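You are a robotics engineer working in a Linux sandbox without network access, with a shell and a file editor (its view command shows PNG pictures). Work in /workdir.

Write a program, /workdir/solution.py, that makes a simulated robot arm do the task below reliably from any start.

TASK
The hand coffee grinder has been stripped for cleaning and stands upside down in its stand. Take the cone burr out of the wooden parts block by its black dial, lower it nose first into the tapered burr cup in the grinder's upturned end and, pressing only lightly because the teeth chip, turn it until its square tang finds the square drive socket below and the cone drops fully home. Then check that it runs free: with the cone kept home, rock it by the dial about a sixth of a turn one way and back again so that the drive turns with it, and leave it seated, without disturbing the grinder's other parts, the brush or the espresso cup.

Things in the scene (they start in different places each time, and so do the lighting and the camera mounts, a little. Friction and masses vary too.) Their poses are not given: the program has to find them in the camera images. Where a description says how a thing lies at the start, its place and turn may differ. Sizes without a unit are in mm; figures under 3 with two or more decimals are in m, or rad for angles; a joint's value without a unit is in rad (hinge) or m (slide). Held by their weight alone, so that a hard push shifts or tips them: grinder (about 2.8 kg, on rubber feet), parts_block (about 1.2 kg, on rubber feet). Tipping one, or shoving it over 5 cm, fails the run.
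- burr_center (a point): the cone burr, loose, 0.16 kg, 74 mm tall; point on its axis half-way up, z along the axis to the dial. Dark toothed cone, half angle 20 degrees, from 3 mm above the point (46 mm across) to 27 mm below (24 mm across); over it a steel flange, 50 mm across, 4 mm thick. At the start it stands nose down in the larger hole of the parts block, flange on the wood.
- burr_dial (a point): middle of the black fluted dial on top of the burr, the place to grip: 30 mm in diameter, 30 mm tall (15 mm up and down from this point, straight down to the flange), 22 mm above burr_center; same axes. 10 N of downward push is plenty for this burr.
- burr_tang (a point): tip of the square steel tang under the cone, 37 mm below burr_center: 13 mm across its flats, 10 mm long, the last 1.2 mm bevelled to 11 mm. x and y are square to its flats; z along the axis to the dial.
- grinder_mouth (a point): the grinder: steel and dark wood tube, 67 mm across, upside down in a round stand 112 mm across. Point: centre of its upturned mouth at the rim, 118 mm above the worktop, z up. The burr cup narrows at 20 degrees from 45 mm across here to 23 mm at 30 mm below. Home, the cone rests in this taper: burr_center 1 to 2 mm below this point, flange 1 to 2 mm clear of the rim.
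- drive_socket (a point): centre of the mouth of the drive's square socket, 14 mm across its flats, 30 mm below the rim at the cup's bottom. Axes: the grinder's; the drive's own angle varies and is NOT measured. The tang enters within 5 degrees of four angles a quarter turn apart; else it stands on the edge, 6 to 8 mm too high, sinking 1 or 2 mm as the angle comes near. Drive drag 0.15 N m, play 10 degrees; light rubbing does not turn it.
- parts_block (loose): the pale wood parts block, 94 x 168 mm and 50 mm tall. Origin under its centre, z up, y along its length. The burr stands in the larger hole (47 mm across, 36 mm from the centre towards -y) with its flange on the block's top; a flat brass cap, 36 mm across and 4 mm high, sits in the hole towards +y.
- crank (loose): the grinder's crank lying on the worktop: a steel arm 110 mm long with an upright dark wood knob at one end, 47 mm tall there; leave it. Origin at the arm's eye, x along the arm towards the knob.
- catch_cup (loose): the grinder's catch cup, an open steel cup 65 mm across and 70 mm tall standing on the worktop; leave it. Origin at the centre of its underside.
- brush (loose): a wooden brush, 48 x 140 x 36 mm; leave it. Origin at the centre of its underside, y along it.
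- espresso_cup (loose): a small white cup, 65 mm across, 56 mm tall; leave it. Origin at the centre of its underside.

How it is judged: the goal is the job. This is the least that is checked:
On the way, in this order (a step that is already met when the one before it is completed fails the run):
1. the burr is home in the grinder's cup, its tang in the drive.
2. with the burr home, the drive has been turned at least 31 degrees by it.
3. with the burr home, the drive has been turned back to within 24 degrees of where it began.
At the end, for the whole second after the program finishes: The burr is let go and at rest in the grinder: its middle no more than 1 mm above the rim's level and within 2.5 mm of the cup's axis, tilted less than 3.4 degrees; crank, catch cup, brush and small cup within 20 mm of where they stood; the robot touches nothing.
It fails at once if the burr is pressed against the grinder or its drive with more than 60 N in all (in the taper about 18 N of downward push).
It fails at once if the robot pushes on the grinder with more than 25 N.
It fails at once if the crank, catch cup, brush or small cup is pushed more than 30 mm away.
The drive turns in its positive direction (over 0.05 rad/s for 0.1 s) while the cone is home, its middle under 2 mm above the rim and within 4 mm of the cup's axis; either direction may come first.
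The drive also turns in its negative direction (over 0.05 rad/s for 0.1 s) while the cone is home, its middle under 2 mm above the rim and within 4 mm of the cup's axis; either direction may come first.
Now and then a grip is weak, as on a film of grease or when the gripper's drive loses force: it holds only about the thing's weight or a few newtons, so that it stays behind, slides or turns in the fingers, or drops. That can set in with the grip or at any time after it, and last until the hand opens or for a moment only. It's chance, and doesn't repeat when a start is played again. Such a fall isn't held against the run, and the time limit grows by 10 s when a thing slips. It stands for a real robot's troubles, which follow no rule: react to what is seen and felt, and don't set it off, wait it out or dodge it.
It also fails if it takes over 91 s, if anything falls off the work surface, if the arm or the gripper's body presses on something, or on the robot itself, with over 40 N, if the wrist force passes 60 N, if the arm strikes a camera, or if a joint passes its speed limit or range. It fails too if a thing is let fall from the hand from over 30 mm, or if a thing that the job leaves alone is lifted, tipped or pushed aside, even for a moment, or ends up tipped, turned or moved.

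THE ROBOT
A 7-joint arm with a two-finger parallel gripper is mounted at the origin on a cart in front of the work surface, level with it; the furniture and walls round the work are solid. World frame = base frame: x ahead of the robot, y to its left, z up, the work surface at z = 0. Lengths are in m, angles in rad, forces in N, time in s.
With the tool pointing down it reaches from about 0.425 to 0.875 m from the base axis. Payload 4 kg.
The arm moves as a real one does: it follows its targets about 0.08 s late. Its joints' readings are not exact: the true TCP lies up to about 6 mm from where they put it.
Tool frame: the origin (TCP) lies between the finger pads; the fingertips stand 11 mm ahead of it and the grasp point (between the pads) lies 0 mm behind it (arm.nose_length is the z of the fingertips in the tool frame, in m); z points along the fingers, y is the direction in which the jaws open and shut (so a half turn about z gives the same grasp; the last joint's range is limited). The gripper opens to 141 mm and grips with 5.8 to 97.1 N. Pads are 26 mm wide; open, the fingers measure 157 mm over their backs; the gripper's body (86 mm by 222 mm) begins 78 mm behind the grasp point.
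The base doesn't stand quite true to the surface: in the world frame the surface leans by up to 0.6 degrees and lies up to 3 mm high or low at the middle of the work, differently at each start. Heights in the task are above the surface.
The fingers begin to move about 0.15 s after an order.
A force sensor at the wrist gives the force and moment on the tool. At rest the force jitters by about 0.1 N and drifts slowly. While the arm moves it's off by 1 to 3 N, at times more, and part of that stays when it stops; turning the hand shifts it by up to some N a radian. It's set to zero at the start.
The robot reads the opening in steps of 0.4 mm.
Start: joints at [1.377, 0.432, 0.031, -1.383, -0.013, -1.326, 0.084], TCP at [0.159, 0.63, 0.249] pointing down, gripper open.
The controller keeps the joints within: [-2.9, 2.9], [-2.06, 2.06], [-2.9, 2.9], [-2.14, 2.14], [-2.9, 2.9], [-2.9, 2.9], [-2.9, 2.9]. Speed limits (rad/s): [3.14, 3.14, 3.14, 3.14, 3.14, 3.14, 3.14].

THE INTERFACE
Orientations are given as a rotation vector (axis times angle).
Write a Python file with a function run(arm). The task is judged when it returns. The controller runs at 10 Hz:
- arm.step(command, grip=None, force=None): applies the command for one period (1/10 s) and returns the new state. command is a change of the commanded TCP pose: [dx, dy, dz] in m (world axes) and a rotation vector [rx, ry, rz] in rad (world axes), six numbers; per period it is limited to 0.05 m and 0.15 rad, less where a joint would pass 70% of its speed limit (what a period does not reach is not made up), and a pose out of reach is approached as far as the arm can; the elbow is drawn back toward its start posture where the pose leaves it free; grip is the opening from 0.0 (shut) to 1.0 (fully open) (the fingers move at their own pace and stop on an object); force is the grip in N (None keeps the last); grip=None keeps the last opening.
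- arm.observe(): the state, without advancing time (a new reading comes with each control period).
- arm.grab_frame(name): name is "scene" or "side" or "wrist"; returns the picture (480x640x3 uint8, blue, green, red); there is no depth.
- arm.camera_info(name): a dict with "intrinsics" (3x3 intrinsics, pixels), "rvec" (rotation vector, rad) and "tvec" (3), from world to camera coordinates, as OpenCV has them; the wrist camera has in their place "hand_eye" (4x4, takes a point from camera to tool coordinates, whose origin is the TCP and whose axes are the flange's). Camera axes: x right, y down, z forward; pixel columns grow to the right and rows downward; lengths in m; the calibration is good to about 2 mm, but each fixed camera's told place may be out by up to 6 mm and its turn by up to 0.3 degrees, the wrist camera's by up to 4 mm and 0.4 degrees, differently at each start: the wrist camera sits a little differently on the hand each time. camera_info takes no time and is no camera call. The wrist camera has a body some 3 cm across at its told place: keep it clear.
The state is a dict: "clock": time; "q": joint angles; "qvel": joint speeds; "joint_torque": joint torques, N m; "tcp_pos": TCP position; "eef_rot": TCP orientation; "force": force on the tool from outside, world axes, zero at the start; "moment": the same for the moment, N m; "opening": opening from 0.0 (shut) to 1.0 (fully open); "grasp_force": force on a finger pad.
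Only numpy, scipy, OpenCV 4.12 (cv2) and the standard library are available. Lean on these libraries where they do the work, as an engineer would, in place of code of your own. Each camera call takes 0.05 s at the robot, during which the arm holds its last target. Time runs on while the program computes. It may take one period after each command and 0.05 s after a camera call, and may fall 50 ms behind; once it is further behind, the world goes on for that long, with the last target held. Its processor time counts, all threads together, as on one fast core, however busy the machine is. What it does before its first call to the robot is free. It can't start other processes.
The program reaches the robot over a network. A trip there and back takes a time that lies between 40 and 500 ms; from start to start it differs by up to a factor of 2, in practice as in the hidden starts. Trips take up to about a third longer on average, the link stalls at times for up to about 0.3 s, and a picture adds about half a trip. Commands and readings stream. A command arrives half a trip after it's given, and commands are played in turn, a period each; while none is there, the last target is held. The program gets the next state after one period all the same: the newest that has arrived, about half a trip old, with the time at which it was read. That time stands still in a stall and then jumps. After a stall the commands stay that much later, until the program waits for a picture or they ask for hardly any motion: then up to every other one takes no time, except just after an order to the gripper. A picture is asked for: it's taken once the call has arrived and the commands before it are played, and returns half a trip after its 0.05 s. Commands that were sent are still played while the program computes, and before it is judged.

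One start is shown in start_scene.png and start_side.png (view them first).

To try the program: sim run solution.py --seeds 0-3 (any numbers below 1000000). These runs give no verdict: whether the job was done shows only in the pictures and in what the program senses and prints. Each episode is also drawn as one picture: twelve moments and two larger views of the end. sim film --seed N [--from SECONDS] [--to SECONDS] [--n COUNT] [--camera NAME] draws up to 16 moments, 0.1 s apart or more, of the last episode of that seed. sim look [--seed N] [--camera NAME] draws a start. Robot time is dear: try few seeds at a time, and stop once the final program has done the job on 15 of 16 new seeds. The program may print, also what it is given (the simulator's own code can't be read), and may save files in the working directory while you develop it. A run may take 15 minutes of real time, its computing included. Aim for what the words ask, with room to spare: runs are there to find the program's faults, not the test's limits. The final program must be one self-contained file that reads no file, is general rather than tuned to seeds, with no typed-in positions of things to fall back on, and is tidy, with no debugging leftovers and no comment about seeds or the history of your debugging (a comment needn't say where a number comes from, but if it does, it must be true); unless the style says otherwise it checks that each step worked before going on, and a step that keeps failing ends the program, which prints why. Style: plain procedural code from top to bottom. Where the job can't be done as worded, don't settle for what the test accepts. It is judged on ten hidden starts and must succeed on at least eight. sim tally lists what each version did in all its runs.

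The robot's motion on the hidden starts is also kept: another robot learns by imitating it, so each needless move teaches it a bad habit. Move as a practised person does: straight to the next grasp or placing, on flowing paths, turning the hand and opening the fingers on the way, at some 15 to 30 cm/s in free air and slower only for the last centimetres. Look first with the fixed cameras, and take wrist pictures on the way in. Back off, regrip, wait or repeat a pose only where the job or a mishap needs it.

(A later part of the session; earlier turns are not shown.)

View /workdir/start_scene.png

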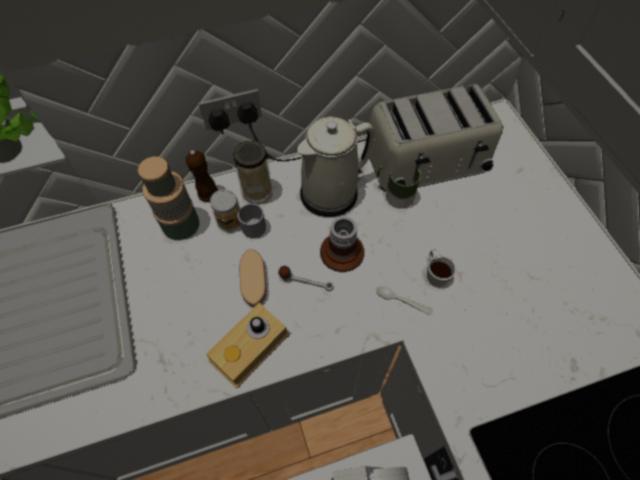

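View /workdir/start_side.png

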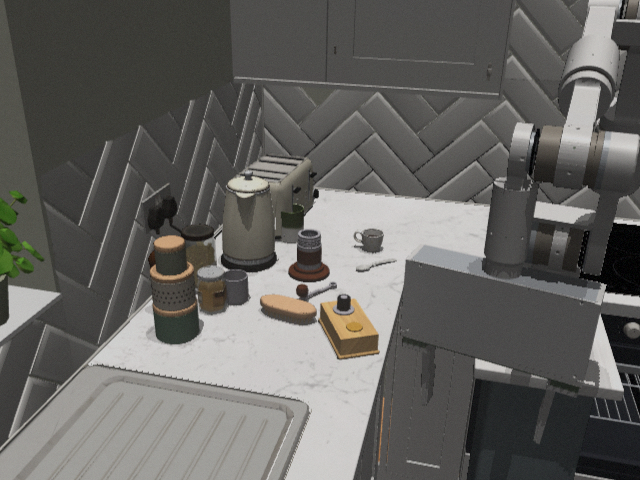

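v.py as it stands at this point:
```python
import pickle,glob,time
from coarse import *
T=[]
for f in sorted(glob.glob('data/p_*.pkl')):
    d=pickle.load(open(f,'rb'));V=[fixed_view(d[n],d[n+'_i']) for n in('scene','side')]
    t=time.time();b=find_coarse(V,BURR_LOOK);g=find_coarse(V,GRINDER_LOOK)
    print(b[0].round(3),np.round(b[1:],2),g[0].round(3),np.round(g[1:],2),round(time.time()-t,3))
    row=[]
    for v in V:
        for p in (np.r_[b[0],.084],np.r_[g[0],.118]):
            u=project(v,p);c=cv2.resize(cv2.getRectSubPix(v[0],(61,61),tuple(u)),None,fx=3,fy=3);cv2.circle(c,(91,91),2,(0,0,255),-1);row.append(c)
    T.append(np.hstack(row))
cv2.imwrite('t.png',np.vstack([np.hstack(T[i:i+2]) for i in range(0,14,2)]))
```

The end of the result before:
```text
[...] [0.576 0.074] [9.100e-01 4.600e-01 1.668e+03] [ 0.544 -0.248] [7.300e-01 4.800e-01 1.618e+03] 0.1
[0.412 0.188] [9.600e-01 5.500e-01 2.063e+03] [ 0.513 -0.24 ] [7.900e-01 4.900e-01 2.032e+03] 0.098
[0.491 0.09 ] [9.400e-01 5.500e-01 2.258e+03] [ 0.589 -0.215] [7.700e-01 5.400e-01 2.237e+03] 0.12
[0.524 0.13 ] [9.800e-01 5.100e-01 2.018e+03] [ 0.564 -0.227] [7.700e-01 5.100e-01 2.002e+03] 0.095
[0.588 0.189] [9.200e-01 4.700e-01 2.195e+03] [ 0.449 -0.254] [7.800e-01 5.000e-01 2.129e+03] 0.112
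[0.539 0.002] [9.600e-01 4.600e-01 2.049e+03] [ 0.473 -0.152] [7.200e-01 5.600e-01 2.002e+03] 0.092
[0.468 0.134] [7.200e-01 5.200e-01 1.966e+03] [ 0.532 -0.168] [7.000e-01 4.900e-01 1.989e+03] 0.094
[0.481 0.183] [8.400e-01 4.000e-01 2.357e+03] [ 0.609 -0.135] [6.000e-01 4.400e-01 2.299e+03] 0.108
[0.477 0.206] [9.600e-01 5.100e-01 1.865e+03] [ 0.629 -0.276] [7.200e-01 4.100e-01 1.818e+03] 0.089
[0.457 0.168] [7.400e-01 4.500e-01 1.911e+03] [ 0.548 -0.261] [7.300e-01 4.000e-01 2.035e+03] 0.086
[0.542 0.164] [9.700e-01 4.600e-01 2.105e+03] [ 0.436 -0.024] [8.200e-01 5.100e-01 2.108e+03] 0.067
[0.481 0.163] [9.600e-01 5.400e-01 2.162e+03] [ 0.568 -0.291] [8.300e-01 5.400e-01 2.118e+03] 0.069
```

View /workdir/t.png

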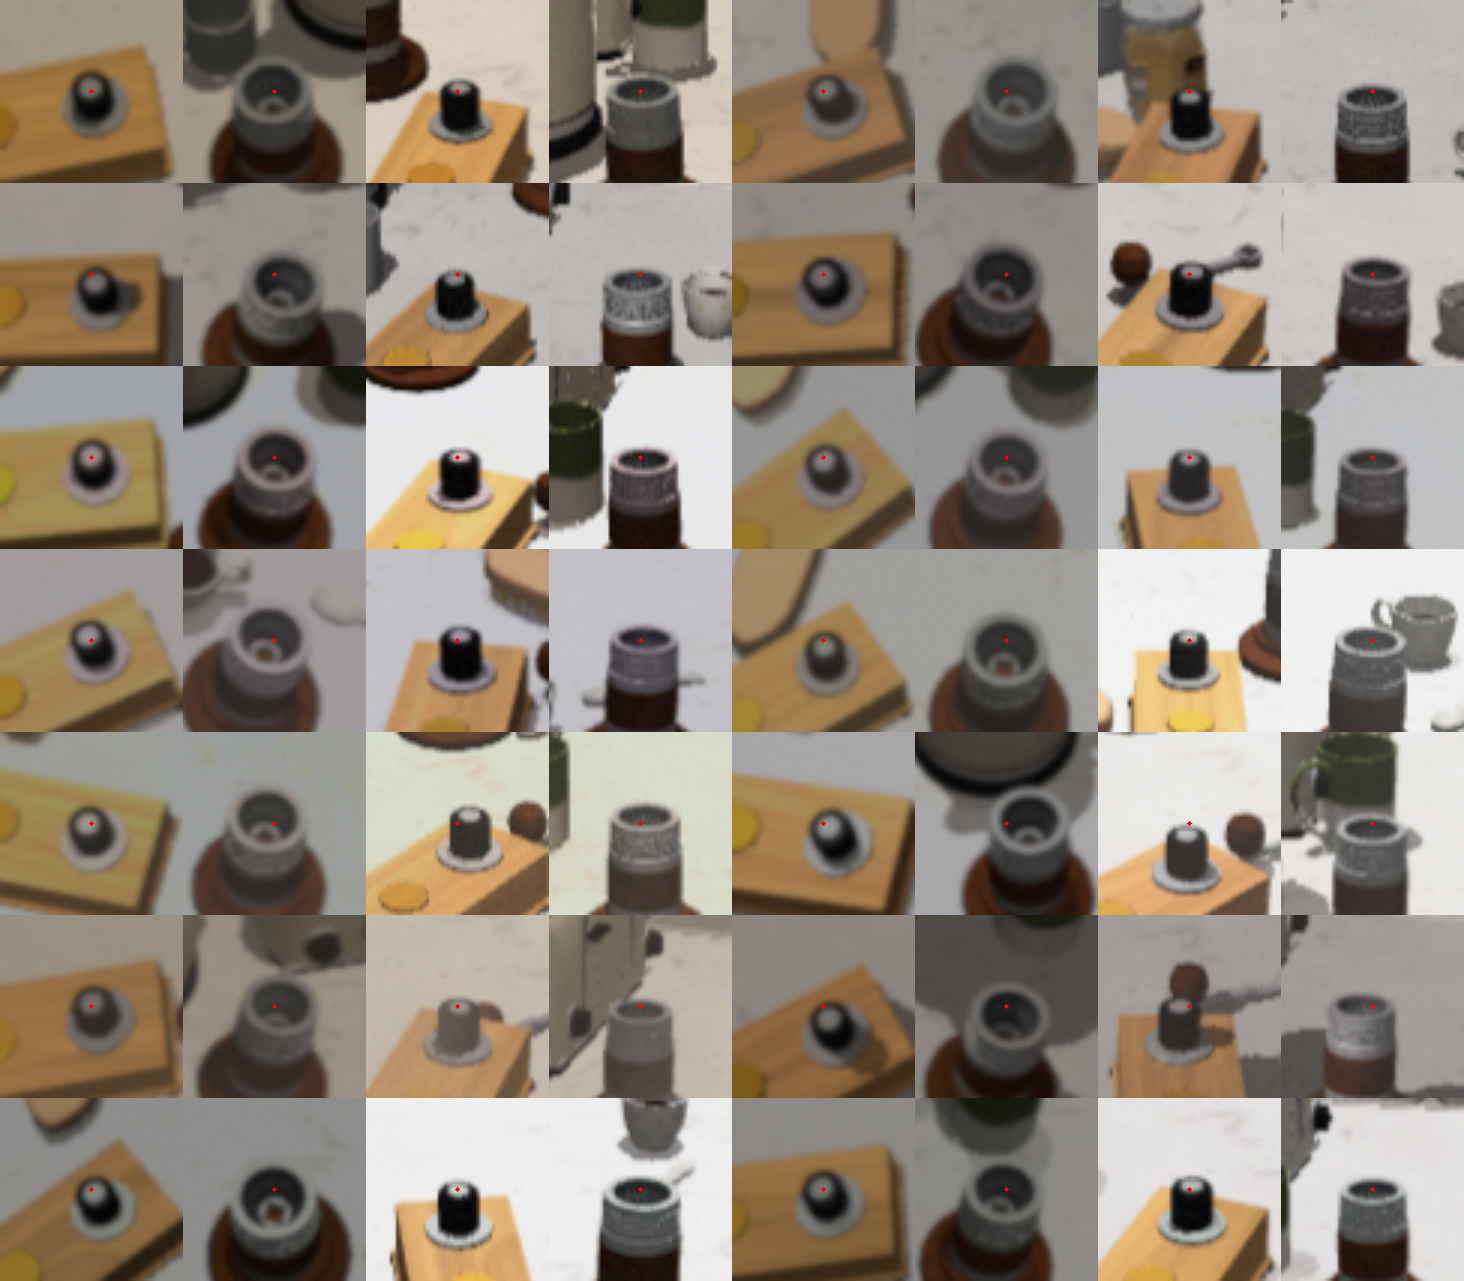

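```bash
cd /workdir; cat > logwrap.py <<'E'

import pickle as _pk, time as _tm
_run = run
class _Log:
    def __init__(s, arm): s.a=arm; s.L=[]; s.F=[]; s.nose_length=arm.nose_length; s.sum=np.zeros(3); s.yaw=0
    def step(s,c,grip=None,force=None):
        st=s.a.step(c,grip=grip,force=force); s.sum=s.sum+np.array(c[:3]); s.yaw+=c[5]
        s.L.append(dict(st,cmd=s.sum.copy(),cyaw=s.yaw,grip=grip,gf=force)); return st
    def observe(s): return s.a.observe()
    def camera_info(s,n): return s.a.camera_info(n)
    def grab_frame(s,n):
        im=s.a.grab_frame(n); s.F.append(dict(name=n,im=im,info=s.a.camera_info(n),st=s.a.observe(),k=len(s.L),cmd=s.sum.copy())); return im
def run(arm):
    a=_Log(arm); s0=arm.observe()
    try: _run(a)
    finally:
        tag='%d'%(abs(arm.camera_info('scene')['tvec'][0])*1e6)
        print('log',tag)
        _pk.dump(dict(L=a.L,F=a.F,s0=s0),open('data/r_%s.pkl'%tag,'wb'))
E
cat > ex_body.py <<'E'
def down(yaw): return Rot.from_euler('z',yaw)*Rot.from_euler('x',np.pi)
def run(arm):
    V=[fixed_view(arm.grab_frame(n),arm.camera_info(n)) for n in('scene','side')]
    b=find_coarse(V,BURR_LOOK)[0];g=find_coarse(V,GRINDER_LOOK)[0]
    s=arm.observe(); C={'p':s['tcp_pos'].copy(),'R':Rot.from_rotvec(s['eef_rot'])}
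    def to(p,R,**k):
        s=arm.step(np.r_[p-C['p'],(R*C['R'].inv()).as_rotvec()],**k);C['p']=p.copy();C['R']=R;return s
    def move(p,yaw,T,**k):
        p=np.array(p);p0=C['p'];R0=C['R'];w=(down(yaw)*R0.inv()).as_rotvec();n=int(T*10)
        for i in range(1,n+1):
            t=i/n;u=t*t*(3-2*t);s=to(p0+u*(p-p0),Rot.from_rotvec(u*w)*R0,**k)
        return s
    def hold(n,**k):
        for i in range(n): s=to(C['p'],C['R'],**k)
        return s
    move([*b,.17],0,3,grip=.5);arm.grab_frame('wrist');hold(4);arm.grab_frame('wrist')
    move([*b,.12],0,.8);hold(3);arm.grab_frame('wrist')
    for d in ([0,.002],[0,.004],[0,.006],[0,.004],[0,.002],[0,0],[0,-.002],[.002,-.002],[.004,-.002],[.002,-.002],[0,-.002],[-.002,-.002]):
        move([*(b+d),.12],0,.3);hold(3);arm.grab_frame('wrist')
    move([*b,.12],.8,1.2);hold(3);arm.grab_frame('wrist')
    move([*b,.12],-.8,2);hold(3);arm.grab_frame('wrist')
    move([*b,.12],0,1.2,grip=0,force=30);hold(5);arm.grab_frame('wrist')
    move([*b,.104],0,.8);s=hold(6);f0=s['force'][2]
    for i in range(150):
        s=to(C['p']-[0,0,.0002],C['R'])
        if s['force'][2]-f0>10:break
    hold(10)
    p=C['p'].copy()
    move(p+[0,0,.003],0,1.5)
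    move([*b,.22],0,1,grip=.21)
    move([*g,.21],0,2);hold(3);arm.grab_frame('wrist')
    move([*g,.16],0,1,grip=.5);hold(3);arm.grab_frame('wrist')
E
cat coarse.py ex_body.py logwrap.py > dev.py; sim run dev.py --seeds 0
```

```text
seed 0: ran (40.1 s, 0.1 s of it while the program computed)
  peaks (forces smoothed over 0.04 s; joint_speed as a share of its limit): {'wrist_N': 12.93, 'joint_speed': 0.36}
  printed:
    log 78695
seed 0 drawn, picture: /workdir/pics/film_15_0.png
1 run
```

```bash
cd /workdir; python -c "import matplotlib" ; cat > v.py <<'E'
import pickle,numpy as np,cv2
np.set_printoptions(suppress=True,linewidth=200,precision=2)
d=pickle.load(open('data/r_78695.pkl','rb'))
p0=d['s0']['tcp_pos']
for i,s in enumerate(d['L']):
    if i<50 or i>180 and i%1==0 and i<310: print(i,round(s['clock'],2),(s['cmd']+p0)*1e3,(s['tcp_pos']-s['cmd']-p0)*1e3,s['force'],s['moment']*100,round(s['opening'],3))
F=d['F'][2:]
for f in F: print(f['k'],f['st']['clock'],(f['cmd']+p0)*1e3,f['st']['tcp_pos']*1e3,f['st']['q']*1e3)
ims=[F[i]['im'] for i in(1,2,15,17,18,19)]
cv2.imwrite('t.png',np.vstack([np.hstack(ims[:3]),np.hstack(ims[3:])]))
E
python v.py
```

View /workdir/t.png

```text
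0 0.69 [158.99 627.67 246.98] [-1.35  1.61  0.28] [-0.14 -0.07  0.08] [-0.82  0.11  0.57] 1.001
1 0.78 [162.99 622.99 246.25] [-5.34  6.28  1.01] [-0.16  0.12 -0.01] [-0.33  0.15  0.57] 1.001
2 0.88 [169.42 615.46 245.07] [-11.61  13.81   2.85] [-0.43 -0.05  0.2 ] [0.98 1.79 0.21] 1.001
3 0.99 [178.09 605.3  243.48] [-19.42  21.24   4.93] [-0.6   0.38 -0.04] [-0.42  5.58  0.35] 0.944
4 1.09 [188.83 592.74 241.51] [-24.21  27.83   6.17] [-0.5   0.43  0.05] [ 2.15  2.79 -0.11] 0.849
5 1.19 [201.44 577.97 239.2 ] [-27.37  33.07   7.21] [ 0.22  0.35 -0.07] [ 2.35  0.62 -0.  ] 0.748
6 1.29 [215.74 561.24 236.58] [-30.85  37.97   8.09] [-1.   -0.31  0.03] [1.18 2.17 0.52] 0.649
7 1.39 [231.53 542.75 233.68] [-34.23  42.45   8.87] [ 0.33  1.31 -0.62] [ 2.34 -1.19 -0.77] 0.548
8 1.49 [248.63 522.73 230.54] [-37.43  46.47   9.55] [1.11 0.83 0.13] [ 1.03 -2.22 -0.78] 0.506
9 1.59 [266.86 501.39 227.2 ] [-40.34  50.01  10.13] [0.47 1.16 0.58] [ 1.53 -2.32 -0.28] 0.5
10 1.69 [286.02 478.95 223.69] [-42.9   53.06  10.65] [ 1.13 -0.65 -0.75] [-0.06 -2.31 -0.15] 0.5
11 1.79 [305.94 455.64 220.04] [-45.04  55.61  11.05] [ 0.31  0.32 -0.76] [-0.16 -4.89 -0.77] 0.5
12 1.89 [326.41 431.67 216.28] [-46.76  57.63  11.34] [ 3.39 -0.26  0.28] [-0.24 -6.99 -1.29] 0.5
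13 1.99 [347.26 407.27 212.46] [-48.03  59.11  11.54] [ 2.54 -0.08  0.01] [-2.26 -7.97 -1.23] 0.5
14 2.09 [368.3  382.64 208.6 ] [-48.85  60.04  11.71] [ 2.65 -0.61 -0.36] [-2.71 -9.01 -2.02] 0.5
15 2.19 [389.34 358.01 204.75] [-49.23  60.43  11.8 ] [ 2.01 -1.03 -0.36] [ -4.36 -10.86  -1.95] 0.5
16 2.29 [410.18 333.6  200.93] [-49.17  60.28  11.8 ] [ 4.1  -0.66  0.37] [ -5.12 -11.66  -2.36] 0.5
17 2.39 [430.66 309.63 197.17] [-48.7   59.65  12.75] [ 2.82 -2.64 -0.96] [ -6.45 -12.21  -2.06] 0.5
18 2.49 [450.57 286.32 193.52] [-47.74  58.31  14.09] [ 2.32 -2.2  -0.85] [-10.21 -13.83  -3.42] 0.5
19 2.59 [469.74 263.89 190.01] [-46.55  56.46  14.  ] [ 2.73 -2.66  0.23] [ -8.4  -14.33  -3.43] 0.5
20 2.69 [487.96 242.55 186.67] [-45.99  53.08  12.22] [ 3.22 -3.01 -0.82] [-12.95 -12.72  -2.97] 0.5
21 2.79 [505.07 222.53 183.53] [-45.72  48.99  11.18] [ 4.63 -2.95 -1.31] [-13.88 -13.83  -4.02] 0.5
22 2.89 [520.86 204.04 180.63] [-43.09  45.73  10.63] [ 4.38 -5.01  0.63] [-13.65 -16.62  -3.95] 0.5
23 2.99 [535.16 187.3  178.01] [-39.76  41.87  10.08] [ 4.23 -5.57  0.05] [-15.17 -16.74  -4.32] 0.5
24 3.08 [547.77 172.54 175.7 ] [-37.24  38.64   9.65] [ 5.42 -2.61  0.75] [-15.71 -16.77  -4.88] 0.5
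25 3.19 [558.5  159.97 173.73] [-31.23  30.98   8.66] [ 4.47 -5.38  0.45] [-17.14 -17.18  -4.77] 0.5
26 3.28 [567.18 149.81 172.14] [-26.65  25.01   8.05] [ 5.57 -6.27 -0.31] [-29.13 -21.15  -5.58] 0.5
27 3.39 [573.61 142.29 170.96] [-19.42  17.14   7.2 ] [ 4.02 -5.47  0.44] [-19.91 -16.8   -5.61] 0.5
28 3.48 [577.6  137.61 170.23] [-13.81  10.84   6.51] [ 4.73 -4.87 -0.12] [-25.82 -16.31  -5.86] 0.5
29 3.58 [578.98 136.   169.98] [-7.64  5.81  4.96] [ 4.64 -5.52 -0.13] [-20.63 -15.74  -5.38] 0.5
30 3.98 [578.98 136.   169.98] [0.87 1.62 2.27] [ 4.35 -5.34  0.11] [-19.52 -14.6   -5.84] 0.5
31 4.08 [578.98 136.   169.98] [0.71 2.58 2.24] [ 4.54 -5.63 -0.03] [-20.18 -14.88  -5.12] 0.5
32 4.18 [578.98 136.   169.98] [0.43 4.33 1.74] [ 4.66 -5.76 -0.32] [-19.12 -15.03  -5.9 ] 0.5
33 4.28 [578.98 136.   169.98] [0.77 4.98 0.97] [ 4.9  -5.12 -0.14] [-15.54 -15.11  -6.6 ] 0.5
34 4.67 [578.98 136.   167.83] [1.49 1.17 4.25] [ 4.49 -5.69 -0.42] [-19.07 -15.3   -5.76] 0.5
35 4.77 [578.98 136.   162.17] [1.39 1.04 9.98] [ 4.26 -5.5   0.08] [-18.41 -14.78  -5.93] 0.5
36 4.87 [578.98 136.   154.16] [ 1.41  1.   16.49] [ 4.56 -5.66  0.52] [-19.62 -14.57  -5.6 ] 0.5
37 4.96 [578.98 136.   144.98] [ 1.36  1.06 22.43] [ 4.55 -5.19 -0.1 ] [-18.68 -14.43  -5.63] 0.5
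38 5.07 [578.98 136.   135.8 ] [ 1.24  1.   26.09] [ 4.92 -6.01 -0.08] [-19.5  -15.52  -6.68] 0.5
39 5.17 [578.98 136.   127.79] [ 0.86  1.   24.79] [ 3.86 -6.86 -0.61] [-19.66 -14.63  -5.69] 0.5
40 5.27 [578.98 136.   122.13] [ 0.74  1.01 20.38] [ 5.33 -6.39 -0.06] [-19.22 -15.74  -6.18] 0.5
41 5.37 [578.98 136.   119.98] [ 0.8   1.   13.43] [ 4.6  -5.24  0.07] [-18.05 -16.02  -5.53] 0.5
42 5.47 [578.98 136.   119.98] [0.81 0.97 6.56] [ 4.38 -5.4  -0.29] [-18.73 -16.54  -5.64] 0.5
43 5.57 [578.98 136.   119.98] [0.81 0.95 3.02] [ 4.46 -5.7  -0.13] [-18.66 -15.77  -5.45] 0.5
44 5.67 [578.98 136.   119.98] [1.01 0.93 1.98] [ 4.97 -5.35  0.34] [-19.29 -17.03  -5.64] 0.5
45 6.06 [578.98 136.52 119.98] [0.84 0.35 0.54] [ 4.94 -5.19 -0.11] [-18.1  -17.22  -5.8 ] 0.5
46 6.16 [578.98 137.48 119.98] [ 0.95 -0.56  1.19] [ 4.59 -5.2  -0.25] [-19.55 -15.46  -6.7 ] 0.5
47 6.26 [578.98 138.   119.98] [ 1.01 -0.67  1.71] [ 4.58 -5.45 -0.27] [-20.07 -15.83  -6.44] 0.5
48 6.36 [578.98 138.   119.98] [1.1  0.06 2.  ] [ 4.9  -5.37 -0.33] [-19.44 -17.1   -6.33] 0.5
49 6.46 [578.98 138.   119.98] [1.14 0.91 2.15] [ 4.76 -5.36 -0.3 ] [-18.14 -16.4   -6.54] 0.5
181 24.06 [578.98 136.   103.98] [1.14 1.05 2.79] [ 4.66 -5.24 -0.78] [-19.22 -16.14  -6.33] 0.003
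182 24.06 [578.98 136.   103.98] [1.14 1.05 2.79] [ 4.66 -5.24 -0.78] [-19.22 -16.14  -6.33] 0.003
183 24.06 [578.98 136.   103.98] [1.14 1.05 2.79] [ 4.66 -5.24 -0.78] [-19.22 -16.14  -6.33] 0.003
184 24.38 [578.98 136.   103.98] [1.1  1.01 2.22] [ 4.88 -5.56 -0.32] [-18.92 -16.63  -5.8 ] 0.003
185 24.48 [578.98 136.   103.98] [1.07 1.   2.21] [ 5.   -5.33 -0.53] [-19.36 -16.88  -6.18] 0.003
186 24.58 [578.98 136.   103.78] [1.01 0.98 2.35] [ 5.07 -5.35 -0.11] [-18.47 -16.59  -7.24] 0.003
187 24.68 [578.98 136.   103.58] [0.94 0.96 2.5 ] [ 4.82 -5.13 -0.12] [-18.83 -16.89  -5.4 ] 0.003
188 24.77 [578.98 136.   103.38] [0.84 0.92 2.61] [ 4.59 -5.37 -0.23] [-18.57 -15.37  -5.6 ] 0.003
189 24.88 [578.98 136.   103.18] [0.75 0.9  2.61] [ 4.6  -5.16 -0.15] [-18.71 -15.46  -6.19] 0.003
190 24.98 [578.98 136.   102.98] [0.86 0.94 2.62] [ 4.72 -5.29 -0.04] [-18.57 -16.12  -5.67] 0.003
191 25.07 [578.98 136.   102.78] [0.92 0.96 2.67] [ 4.84 -5.37 -0.13] [-18.67 -16.1   -5.83] 0.003
192 25.18 [578.98 136.   102.58] [0.98 0.98 2.68] [ 4.68 -5.36 -0.23] [-18.57 -15.79  -6.19] 0.003
193 25.28 [578.98 136.   102.38] [1.03 0.99 2.72] [ 4.7  -5.52 -0.02] [-19.38 -15.69  -5.48] 0.003
194 25.38 [578.98 136.   102.18] [1.08 1.01 2.75] [ 4.68 -5.24 -0.37] [-18.81 -16.53  -5.42] 0.003
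195 25.48 [578.98 136.   101.98] [1.14 1.03 2.79] [ 4.73 -5.17 -0.06] [-18.71 -16.26  -5.83] 0.003
196 25.58 [578.98 136.   101.78] [1.2  1.05 2.82] [ 5.02 -5.29 -0.3 ] [-18.36 -15.85  -5.71] 0.003
197 25.67 [578.98 136.   101.58] [1.25 1.06 2.89] [ 4.77 -5.36  0.06] [-18.92 -16.47  -5.81] 0.003
198 25.78 [578.98 136.   101.38] [1.32 1.08 2.9 ] [ 4.84 -5.08  0.21] [-18.71 -15.76  -6.14] 0.003
199 25.88 [578.98 136.   101.18] [1.38 1.11 2.96] [ 4.59 -5.12  0.37] [-18.84 -15.44  -6.53] 0.003
200 25.98 [578.98 136.   100.98] [1.44 1.12 2.98] [ 4.65 -5.23  0.44] [-18.61 -16.14  -5.54] 0.003
201 26.08 [578.98 136.   100.78] [1.51 1.15 3.02] [ 4.57 -5.29  0.44] [-18.74 -16.23  -6.59] 0.003
202 26.18 [578.98 136.   100.58] [1.57 1.17 3.08] [ 4.72 -5.31  0.12] [-18.97 -15.48  -6.11] 0.003
203 26.28 [578.98 136.   100.38] [1.64 1.19 3.1 ] [ 4.7  -5.22  0.25] [-18.44 -16.79  -5.92] 0.003
204 26.38 [578.98 136.   100.18] [1.4  1.12 2.96] [ 4.35 -5.81 -0.03] [-19.57 -15.35  -6.  ] 0.003
205 26.48 [578.98 136.    99.98] [1.3  1.08 2.89] [ 4.58 -5.55  0.27] [-19.62 -15.07  -6.13] 0.003
206 26.58 [578.98 136.    99.78] [1.24 1.05 2.85] [ 4.31 -5.54  0.14] [-20.32 -14.36  -6.33] 0.003
207 26.68 [578.98 136.    99.58] [1.21 1.05 2.83] [ 4.32 -5.42  0.03] [-19.21 -14.6   -5.37] 0.003
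208 26.78 [578.98 136.    99.38] [1.19 1.04 2.82] [ 4.6  -5.91  0.09] [-19.65 -15.6   -6.02] 0.003
209 26.88 [578.98 136.    99.18] [1.18 1.04 2.81] [ 4.31 -5.67  0.05] [-20.08 -14.33  -5.65] 0.003
210 26.92 [578.98 136.    98.98] [1.18 1.04 2.95] [ 4.51 -5.65 -0.04] [-19.98 -15.37  -5.41] 0.003
211 26.92 [578.98 136.    98.78] [1.18 1.04 3.15] [ 4.51 -5.65 -0.04] [-19.98 -15.37  -5.41] 0.003
212 27.18 [578.98 136.    98.58] [1.16 1.03 2.86] [ 4.64 -5.55 -0.03] [-20.1  -15.47  -6.49] 0.003
213 27.27 [578.98 136.    98.38] [1.21 1.04 3.02] [ 4.71 -5.46  0.16] [-20.19 -15.37  -5.46] 0.003
214 27.38 [578.98 136.    98.18] [1.19 1.04 2.9 ] [ 4.69 -5.51 -0.21] [-19.66 -15.96  -6.21] 0.003
215 27.48 [578.98 136.    97.98] [1.15 1.03 2.84] [ 4.64 -5.4   0.18] [-19.14 -16.33  -5.77] 0.003
216 27.58 [578.98 136.    97.78] [1.15 1.03 2.84] [ 4.83 -5.4   0.15] [-19.35 -16.11  -5.88] 0.003
217 27.68 [578.98 136.    97.58] [1.16 1.03 2.85] [ 4.67 -5.41 -0.25] [-18.94 -15.1   -5.8 ] 0.003
218 27.78 [578.98 136.    97.38] [1.16 1.03 2.85] [ 4.62 -5.2   0.08] [-19.64 -15.61  -6.19] 0.003
219 27.88 [578.98 136.    97.18] [1.17 1.04 2.85] [ 4.53 -5.37 -0.14] [-18.89 -14.76  -5.75] 0.003
220 27.98 [578.98 136.    96.98] [1.17 1.04 2.86] [ 4.3  -5.51  0.02] [-19.38 -14.93  -6.13] 0.003
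221 28.08 [578.98 136.    96.78] [1.17 1.04 2.85] [ 4.84 -5.39  0.03] [-19.08 -15.5   -5.94] 0.003
222 28.18 [578.98 136.    96.58] [1.17 1.03 2.86] [ 4.5  -5.37 -0.03] [-18.69 -15.2   -5.13] 0.003
223 28.28 [578.98 136.    96.38] [1.17 1.04 2.86] [ 4.23 -5.26  0.15] [-19.18 -14.81  -5.8 ] 0.003
224 28.38 [578.98 136.    96.18] [1.17 1.04 2.86] [ 4.66 -5.4   0.12] [-19.42 -16.12  -5.95] 0.003
225 28.42 [578.98 136.    95.98] [1.17 1.03 2.99] [ 4.29 -5.19  0.37] [-19.33 -15.62  -6.07] 0.003
226 28.42 [578.98 136.    95.78] [1.17 1.03 3.19] [ 4.29 -5.19  0.37] [-19.33 -15.62  -6.07] 0.003
227 28.68 [578.98 136.    95.58] [1.16 1.03 2.87] [ 4.73 -5.23 -0.05] [-18.43 -15.94  -5.96] 0.003
228 28.77 [578.98 136.    95.38] [1.16 1.03 3.05] [ 4.74 -5.04 -0.07] [-18.21 -16.64  -6.17] 0.003
229 28.88 [578.98 136.    95.18] [1.33 1.05 3.12] [ 4.58 -5.42  0.2 ] [-17.54 -16.04  -6.17] 0.003
230 28.98 [578.98 136.    94.98] [1.13 1.03 2.78] [ 4.87 -4.98  0.02] [-18.76 -14.9   -6.17] 0.003
231 29.08 [578.98 136.    94.78] [1.12 1.04 2.7 ] [ 4.67 -5.34  0.21] [-19.15 -16.1   -6.18] 0.003
232 29.18 [578.98 136.    94.58] [1.14 1.03 2.72] [ 4.46 -5.44  0.03] [-19.23 -16.35  -6.21] 0.003
233 29.28 [578.98 136.    94.38] [1.16 1.04 2.74] [ 4.64 -5.64 -0.13] [-19.5  -16.06  -5.36] 0.003
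234 29.38 [578.98 136.    94.18] [1.16 1.03 2.75] [ 4.77 -5.61 -0.06] [-19.77 -16.27  -5.35] 0.003
235 29.48 [578.98 136.    93.98] [1.16 1.04 2.75] [ 4.86 -5.37  0.09] [-19.52 -15.97  -6.11] 0.003
236 29.58 [578.98 136.    93.78] [1.17 1.04 2.76] [ 4.5  -5.22 -0.01] [-18.71 -16.13  -5.51] 0.003
237 29.68 [578.98 136.    93.58] [1.17 1.04 2.78] [ 4.58 -5.4  -0.17] [-19.46 -15.9   -5.37] 0.003
238 29.78 [578.98 136.    93.38] [1.16 1.04 2.75] [ 4.6  -5.12 -0.03] [-18.74 -15.82  -5.23] 0.003
239 29.88 [578.98 136.    93.18] [1.17 1.04 2.76] [ 4.7  -5.27 -0.1 ] [-18.07 -15.75  -5.78] 0.003
240 29.98 [578.98 136.    92.98] [1.17 1.03 2.76] [ 5.01 -5.02  0.05] [-18.19 -15.12  -6.21] 0.003
241 30.08 [578.98 136.    92.78] [1.17 1.04 2.75] [ 4.82 -5.35 -0.07] [-19.16 -15.95  -6.27] 0.003
242 30.15 [578.98 136.    92.58] [1.17 1.04 2.82] [ 4.56 -5.41  0.19] [-18.95 -15.81  -6.13] 0.003
243 30.15 [578.98 136.    92.38] [1.17 1.04 3.02] [ 4.56 -5.41  0.19] [-18.95 -15.81  -6.13] 0.003
244 30.38 [578.98 136.    92.18] [1.18 1.04 3.11] [ 4.22 -5.21  1.73] [-17.07  -1.62  -5.58] 0.003
245 30.48 [578.98 136.    91.98] [1.19 1.04 3.28] [ 3.78 -5.19  3.2 ] [-14.83   7.53  -6.2 ] 0.003
246 30.58 [578.98 136.    91.78] [1.2  1.04 3.43] [ 3.13 -5.26  5.36] [-13.86  24.61  -5.32] 0.003
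247 30.68 [578.98 136.    91.58] [1.21 1.04 3.61] [ 2.79 -5.18  6.98] [-13.3   34.76  -6.1 ] 0.003
248 30.77 [578.98 136.    91.38] [1.22 1.04 3.79] [ 2.53 -5.18  7.76] [-12.61  41.12  -5.92] 0.003
249 30.88 [578.98 136.    91.18] [1.22 1.05 3.98] [ 2.27 -5.17  9.1 ] [-15.02  49.11  -6.05] 0.003
250 30.98 [578.98 136.    90.98] [1.23 1.05 4.16] [ 2.04 -5.31 10.01] [-13.72  57.46  -5.84] 0.003
251 31.08 [578.98 136.    90.98] [1.23 1.05 4.14] [ 1.7  -5.25 10.89] [-14.02  64.76  -5.72] 0.003
252 31.18 [578.98 136.    90.98] [1.24 1.04 4.13] [ 1.34 -5.2  11.96] [-13.89  71.93  -5.89] 0.003
253 31.28 [578.98 136.    90.98] [1.24 1.04 4.11] [ 1.17 -5.12 12.73] [-13.99  77.91  -5.97] 0.003
254 31.38 [578.98 136.    90.98] [1.24 1.04 4.11] [ 1.26 -5.25 12.48] [-13.74  78.07  -5.72] 0.003
255 31.48 [578.98 136.    90.98] [1.24 1.04 4.12] [ 1.26 -5.08 12.64] [-13.91  78.2   -5.71] 0.003
256 31.57 [578.98 136.    90.98] [1.24 1.04 4.11] [ 1.06 -5.41 12.56] [-14.03  76.91  -5.29] 0.003
257 31.68 [578.98 136.    90.98] [1.24 1.04 4.12] [ 1.18 -5.17 12.58] [-14.79  76.95  -5.75] 0.003
258 31.78 [578.98 136.    90.98] [1.24 1.05 4.12] [ 1.26 -5.16 12.33] [-13.87  77.08  -5.69] 0.003
259 31.88 [578.98 136.    90.98] [1.24 1.04 4.12] [ 1.34 -5.15 12.3 ] [-13.8   76.37  -5.7 ] 0.003
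260 31.98 [578.98 136.    90.98] [1.24 1.05 4.12] [ 1.38 -5.16 12.44] [-14.31  75.73  -5.7 ] 0.003
261 32.08 [578.98 136.    91.02] [1.25 1.04 4.09] [ 1.41 -5.14 12.19] [-14.12  75.56  -6.04] 0.003
262 32.18 [578.98 136.    91.12] [1.24 1.04 3.98] [ 1.46 -5.31 12.36] [-13.81  75.17  -5.65] 0.003
263 32.27 [578.98 136.    91.29] [1.24 1.04 3.81] [ 1.23 -5.18 12.15] [-14.21  74.58  -5.68] 0.003
264 32.38 [578.98 136.    91.51] [1.24 1.04 3.6 ] [ 1.29 -5.2  12.2 ] [-14.06  74.23  -5.55] 0.003
265 32.48 [578.98 136.    91.76] [1.24 1.04 3.35] [ 1.38 -5.1  12.12] [-14.06  73.2   -5.29] 0.003
266 32.58 [578.98 136.    92.04] [1.24 1.04 3.07] [ 1.56 -4.97 12.13] [-13.63  72.06  -5.61] 0.003
267 32.68 [578.98 136.    92.33] [1.24 1.04 2.77] [ 1.46 -5.31 12.19] [-13.43  71.86  -5.47] 0.003
268 32.78 [578.98 136.    92.63] [1.24 1.04 2.48] [ 1.44 -5.29 12.13] [-12.97  70.54  -5.6 ] 0.003
269 32.88 [578.98 136.    92.92] [1.24 1.04 2.19] [ 1.68 -5.21 12.1 ] [-13.07  70.46  -5.8 ] 0.003
270 32.98 [578.98 136.    93.2 ] [1.24 1.04 1.91] [ 1.46 -5.07 12.1 ] [-12.62  69.75  -5.53] 0.003
271 33.08 [578.98 136.    93.45] [1.23 1.04 1.65] [ 1.68 -5.25 11.97] [-12.79  69.25  -5.94] 0.003
272 33.17 [578.98 136.    93.67] [1.24 1.04 1.44] [ 1.65 -5.13 11.85] [-12.4   68.58  -5.58] 0.003
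273 33.28 [578.98 136.    93.83] [1.23 1.04 1.28] [ 1.78 -5.02 11.66] [-11.66  62.07  -6.12] 0.003
274 33.38 [578.98 136.    93.94] [1.21 1.04 1.17] [ 2.42 -4.9  11.16] [-9.24 49.01 -5.37] 0.003
275 33.48 [578.98 136.    93.98] [1.2  1.04 1.14] [ 2.79 -4.74 11.08] [-7.79 40.48 -5.79] 0.003
276 33.58 [578.98 136.    97.51] [ 1.18  1.03 -2.39] [ 2.91 -4.79 11.04] [-6.73 33.82 -6.02] 0.003
277 33.68 [578.98 136.   107.08] [  1.18   1.04 -11.96] [ 3.23 -4.85 10.64] [-6.89 30.15 -5.72] 0.003
278 33.78 [578.98 136.   121.2 ] [  1.14   1.03 -26.06] [ 4.6  -4.66  9.59] [-0.45 -2.38 -6.03] 0.003
279 33.88 [578.98 136.   138.33] [  1.03   1.   -42.8 ] [ 7.44 -5.34 -1.4 ] [-13.48 -42.65  -6.39] 0.008
280 33.97 [578.98 136.   156.98] [ -2.03   0.1  -55.73] [ 4.36 -5.53 -1.06] [-20.01 -15.41  -5.52] 0.065
281 34.08 [578.98 136.   175.63] [ -1.01   0.68 -57.02] [ 4.89 -5.74  0.6 ] [-17.86 -17.96  -5.27] 0.177
282 34.18 [578.98 136.   192.76] [  0.57   1.38 -56.31] [ 4.33 -5.77 -1.09] [-18.22 -17.75  -6.16] 0.205
283 34.28 [578.98 136.   206.88] [  0.86   1.52 -51.78] [ 4.24 -5.39 -0.09] [-19.36 -14.98  -5.96] 0.211
284 34.38 [578.98 136.   216.45] [  0.96   1.38 -42.64] [ 3.56 -5.68  0.66] [-18.   -13.42  -5.88] 0.211
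285 34.48 [578.98 136.   219.98] [  1.09   0.95 -28.81] [ 4.92 -5.37  0.28] [-20.24 -16.08  -6.37] 0.211
286 34.58 [578.51 133.54 219.91] [  1.55   3.49 -14.29] [ 4.45 -6.01  0.07] [-17.97 -16.08  -6.07] 0.211
287 34.68 [577.18 126.51 219.7 ] [ 2.87 10.61 -3.59] [ 4.53 -5.31  1.54] [-17.35 -14.47  -6.06] 0.211
288 34.78 [575.09 115.41 219.37] [ 4.94 21.73  1.47] [ 5.18 -4.71  0.61] [-16.13 -17.09  -6.17] 0.211
289 34.88 [572.32 100.75 218.94] [ 7.52 34.43  3.04] [ 4.4  -4.   -0.43] [-13.54 -14.26  -6.72] 0.211
290 34.98 [568.98  83.03 218.42] [11.43 47.22  4.83] [ 4.89 -4.36 -0.07] [ -5.42 -19.95  -6.24] 0.211
291 35.08 [565.15  62.78 217.82] [12.61 55.87  4.82] [ 6.03 -5.82 -0.22] [-13.99 -18.39  -6.41] 0.211
292 35.18 [560.94  40.49 217.16] [13.67 62.82  4.74] [ 4.51 -4.81  0.8 ] [-13.12 -16.2   -5.81] 0.211
293 35.28 [556.45  16.67 216.46] [14.55 68.71  4.72] [ 3.57 -4.74  1.  ] [-14.65 -15.1   -5.67] 0.211
294 35.37 [551.76  -8.16 215.73] [16.09 76.83  4.99] [ 5.39 -4.82  1.08] [-17.25 -16.63  -5.61] 0.211
295 35.48 [546.98 -33.5  214.98] [16.05 76.53  5.04] [ 3.77 -6.06  0.76] [-16.52 -16.19  -5.81] 0.211
296 35.58 [542.19 -58.84 214.23] [16.36 78.15  5.14] [ 6.12 -6.15 -0.13] [-16.53 -14.41  -5.54] 0.211
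297 35.68 [537.5  -83.67 213.5 ] [16.34 78.21  5.18] [ 5.01 -5.32 -0.08] [-16.99 -15.77  -5.66] 0.211
298 35.77 [ 533.01 -107.48  212.8 ] [16.8  80.92  5.28] [ 5.53 -5.21 -1.28] [-18.35 -15.56  -6.15] 0.211
299 35.88 [ 528.8  -129.77  212.14] [15.66 75.72  5.15] [ 4.11 -5.24 -0.26] [-19.53 -15.94  -6.2 ] 0.211
300 35.98 [ 524.98 -150.03  211.54] [14.2  68.97  4.98] [ 5.12 -5.62  0.44] [-18.75 -15.97  -5.96] 0.211
301 36.08 [ 521.63 -167.74  211.02] [12.96 62.74  5.59] [ 4.42 -4.67  0.63] [-19.14 -16.85  -4.83] 0.211
302 36.18 [ 518.86 -182.4   210.59] [10.47 54.75  6.2 ] [ 3.46 -5.26 -0.09] [-20.45 -15.22  -6.5 ] 0.211
303 36.28 [ 516.77 -193.51  210.26] [ 6.56 44.86  5.16] [ 4.28 -5.98 -0.77] [-20.12 -14.94  -6.17] 0.211
304 36.38 [ 515.44 -200.54  210.05] [ 2.2  32.28  4.66] [ 3.25 -5.33 -1.07] [-17.73  -9.37  -6.1 ] 0.211
305 36.48 [ 514.98 -203.    209.98] [ 0.07 20.81  4.37] [ 5.19 -5.58  0.08] [-22.19 -13.65  -6.63] 0.211
306 36.58 [ 514.98 -203.    209.98] [-0.45  9.28  3.67] [ 4.85 -5.49  0.26] [-24.67 -16.79  -6.29] 0.211
307 36.67 [ 514.98 -203.    209.98] [-0.73  2.71  3.12] [ 5.11 -6.1  -0.41] [-24.92 -15.66  -5.74] 0.211
308 36.78 [ 514.98 -203.    209.98] [-0.69 -0.46  2.69] [ 4.41 -5.82 -0.06] [-25.04 -14.71  -5.89] 0.211
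309 37.24 [ 514.98 -203.    208.58] [2.41 3.52 3.47] [ 4.43 -6.02  0.16] [-22.7  -17.29  -5.64] 0.211
30 3.8833 [578.98 136.   169.98] [579.87 136.86 172.31] [  522.27   451.7   -292.43 -1581.91   139.26 -1125.66   199.31]
34 4.5667 [578.98 136.   169.98] [580.65 137.6  171.9 ] [  498.74   444.83  -256.   -1585.99   118.46 -1124.54   214.66]
45 5.9583 [578.98 136.   119.98] [579.74 136.82 120.1 ] [  441.59   475.85  -176.27 -1657.61    91.54 -1017.62   236.17]
51 6.85 [578.98 138.   119.98] [580.16 138.98 122.26] [  423.55   466.01  -146.57 -1662.37    74.9  -1016.34   253.06]
57 7.75 [578.98 140.   119.98] [580.16 140.99 122.25] [  409.36   461.46  -122.4  -1665.97    61.62 -1015.58   267.24]
63 8.65 [578.98 142.   119.98] [580.16 142.99 122.25] [  398.41   458.07  -102.85 -1668.63    51.05 -1015.17   279.21]
69 9.6083 [578.98 140.   119.98] [580.15 141.04 122.24] [  384.65   454.23   -88.1  -1672.84    43.09 -1014.07   282.61]
75 10.4833 [578.98 138.   119.98] [580.15 139.04 122.24] [  373.03   451.06   -76.48 -1676.42    36.88 -1013.15   284.48]
81 11.3667 [578.98 136.   119.98] [580.15 137.04 122.24] [  363.     448.4    -67.08 -1679.54    31.89 -1012.35   285.02]
87 12.25 [578.98 134.   119.98] [580.15 135.04 122.24] [  354.35   446.16   -59.6  -1682.25    27.95 -1011.63   284.99]
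93 13.15 [580.98 134.   119.98] [582.13 135.04 123.09] [  347.81   446.16   -52.24 -1679.21    24.28 -1012.9    287.79]
99 14.0333 [582.98 134.   119.98] [584.31 135.09 122.17] [  342.19   450.46   -46.09 -1674.25    21.21 -1015.02   289.43]
105 14.925 [580.98 134.   119.98] [582.15 135.04 122.01] [  340.64   446.76   -42.45 -1680.16    19.18 -1013.39   292.1 ]
111 15.8 [578.98 134.   119.98] [580.13 135.12 122.24] [  339.91   442.37   -39.76 -1686.22    17.68 -1011.01   294.36]
117 16.6917 [576.98 134.   119.98] [578.14 135.27 122.24] [  339.8    438.75   -37.81 -1691.74    16.57 -1008.95   296.29]
132 18.5 [578.98 136.   119.98] [579.08 136.51 122.43] [  243.75   418.88    91.22 -1714.18   -44.2  -1007.62  -450.82]
155 21.0917 [578.98 136.   119.98] [581.31 137.5  121.4 ] [  456.57   481.38  -196.63 -1649.26   102.18 -1021.09  1029.26]
172 23.0833 [578.98 136.   119.98] [579.92 136.81 122.44] [  313.47   435.23     0.2  -1693.58    -3.17 -1010.54   313.61]
309 37.1417 [ 514.98 -203.    209.98] [ 517.76 -198.45  212.03] [ -169.68   307.24  -139.94 -1664.55    46.46 -1170.21  -327.9 ]
322 38.725 [ 514.98 -203.    159.98] [ 516.07 -201.94  161.63] [ -203.95   344.5   -105.03 -1736.15    40.12 -1061.04  -322.49]
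Traceback (most recent call last):
  File "<string>", line 1, in <module>
    import matplotlib
ModuleNotFoundError: No module named 'matplotlib'
```

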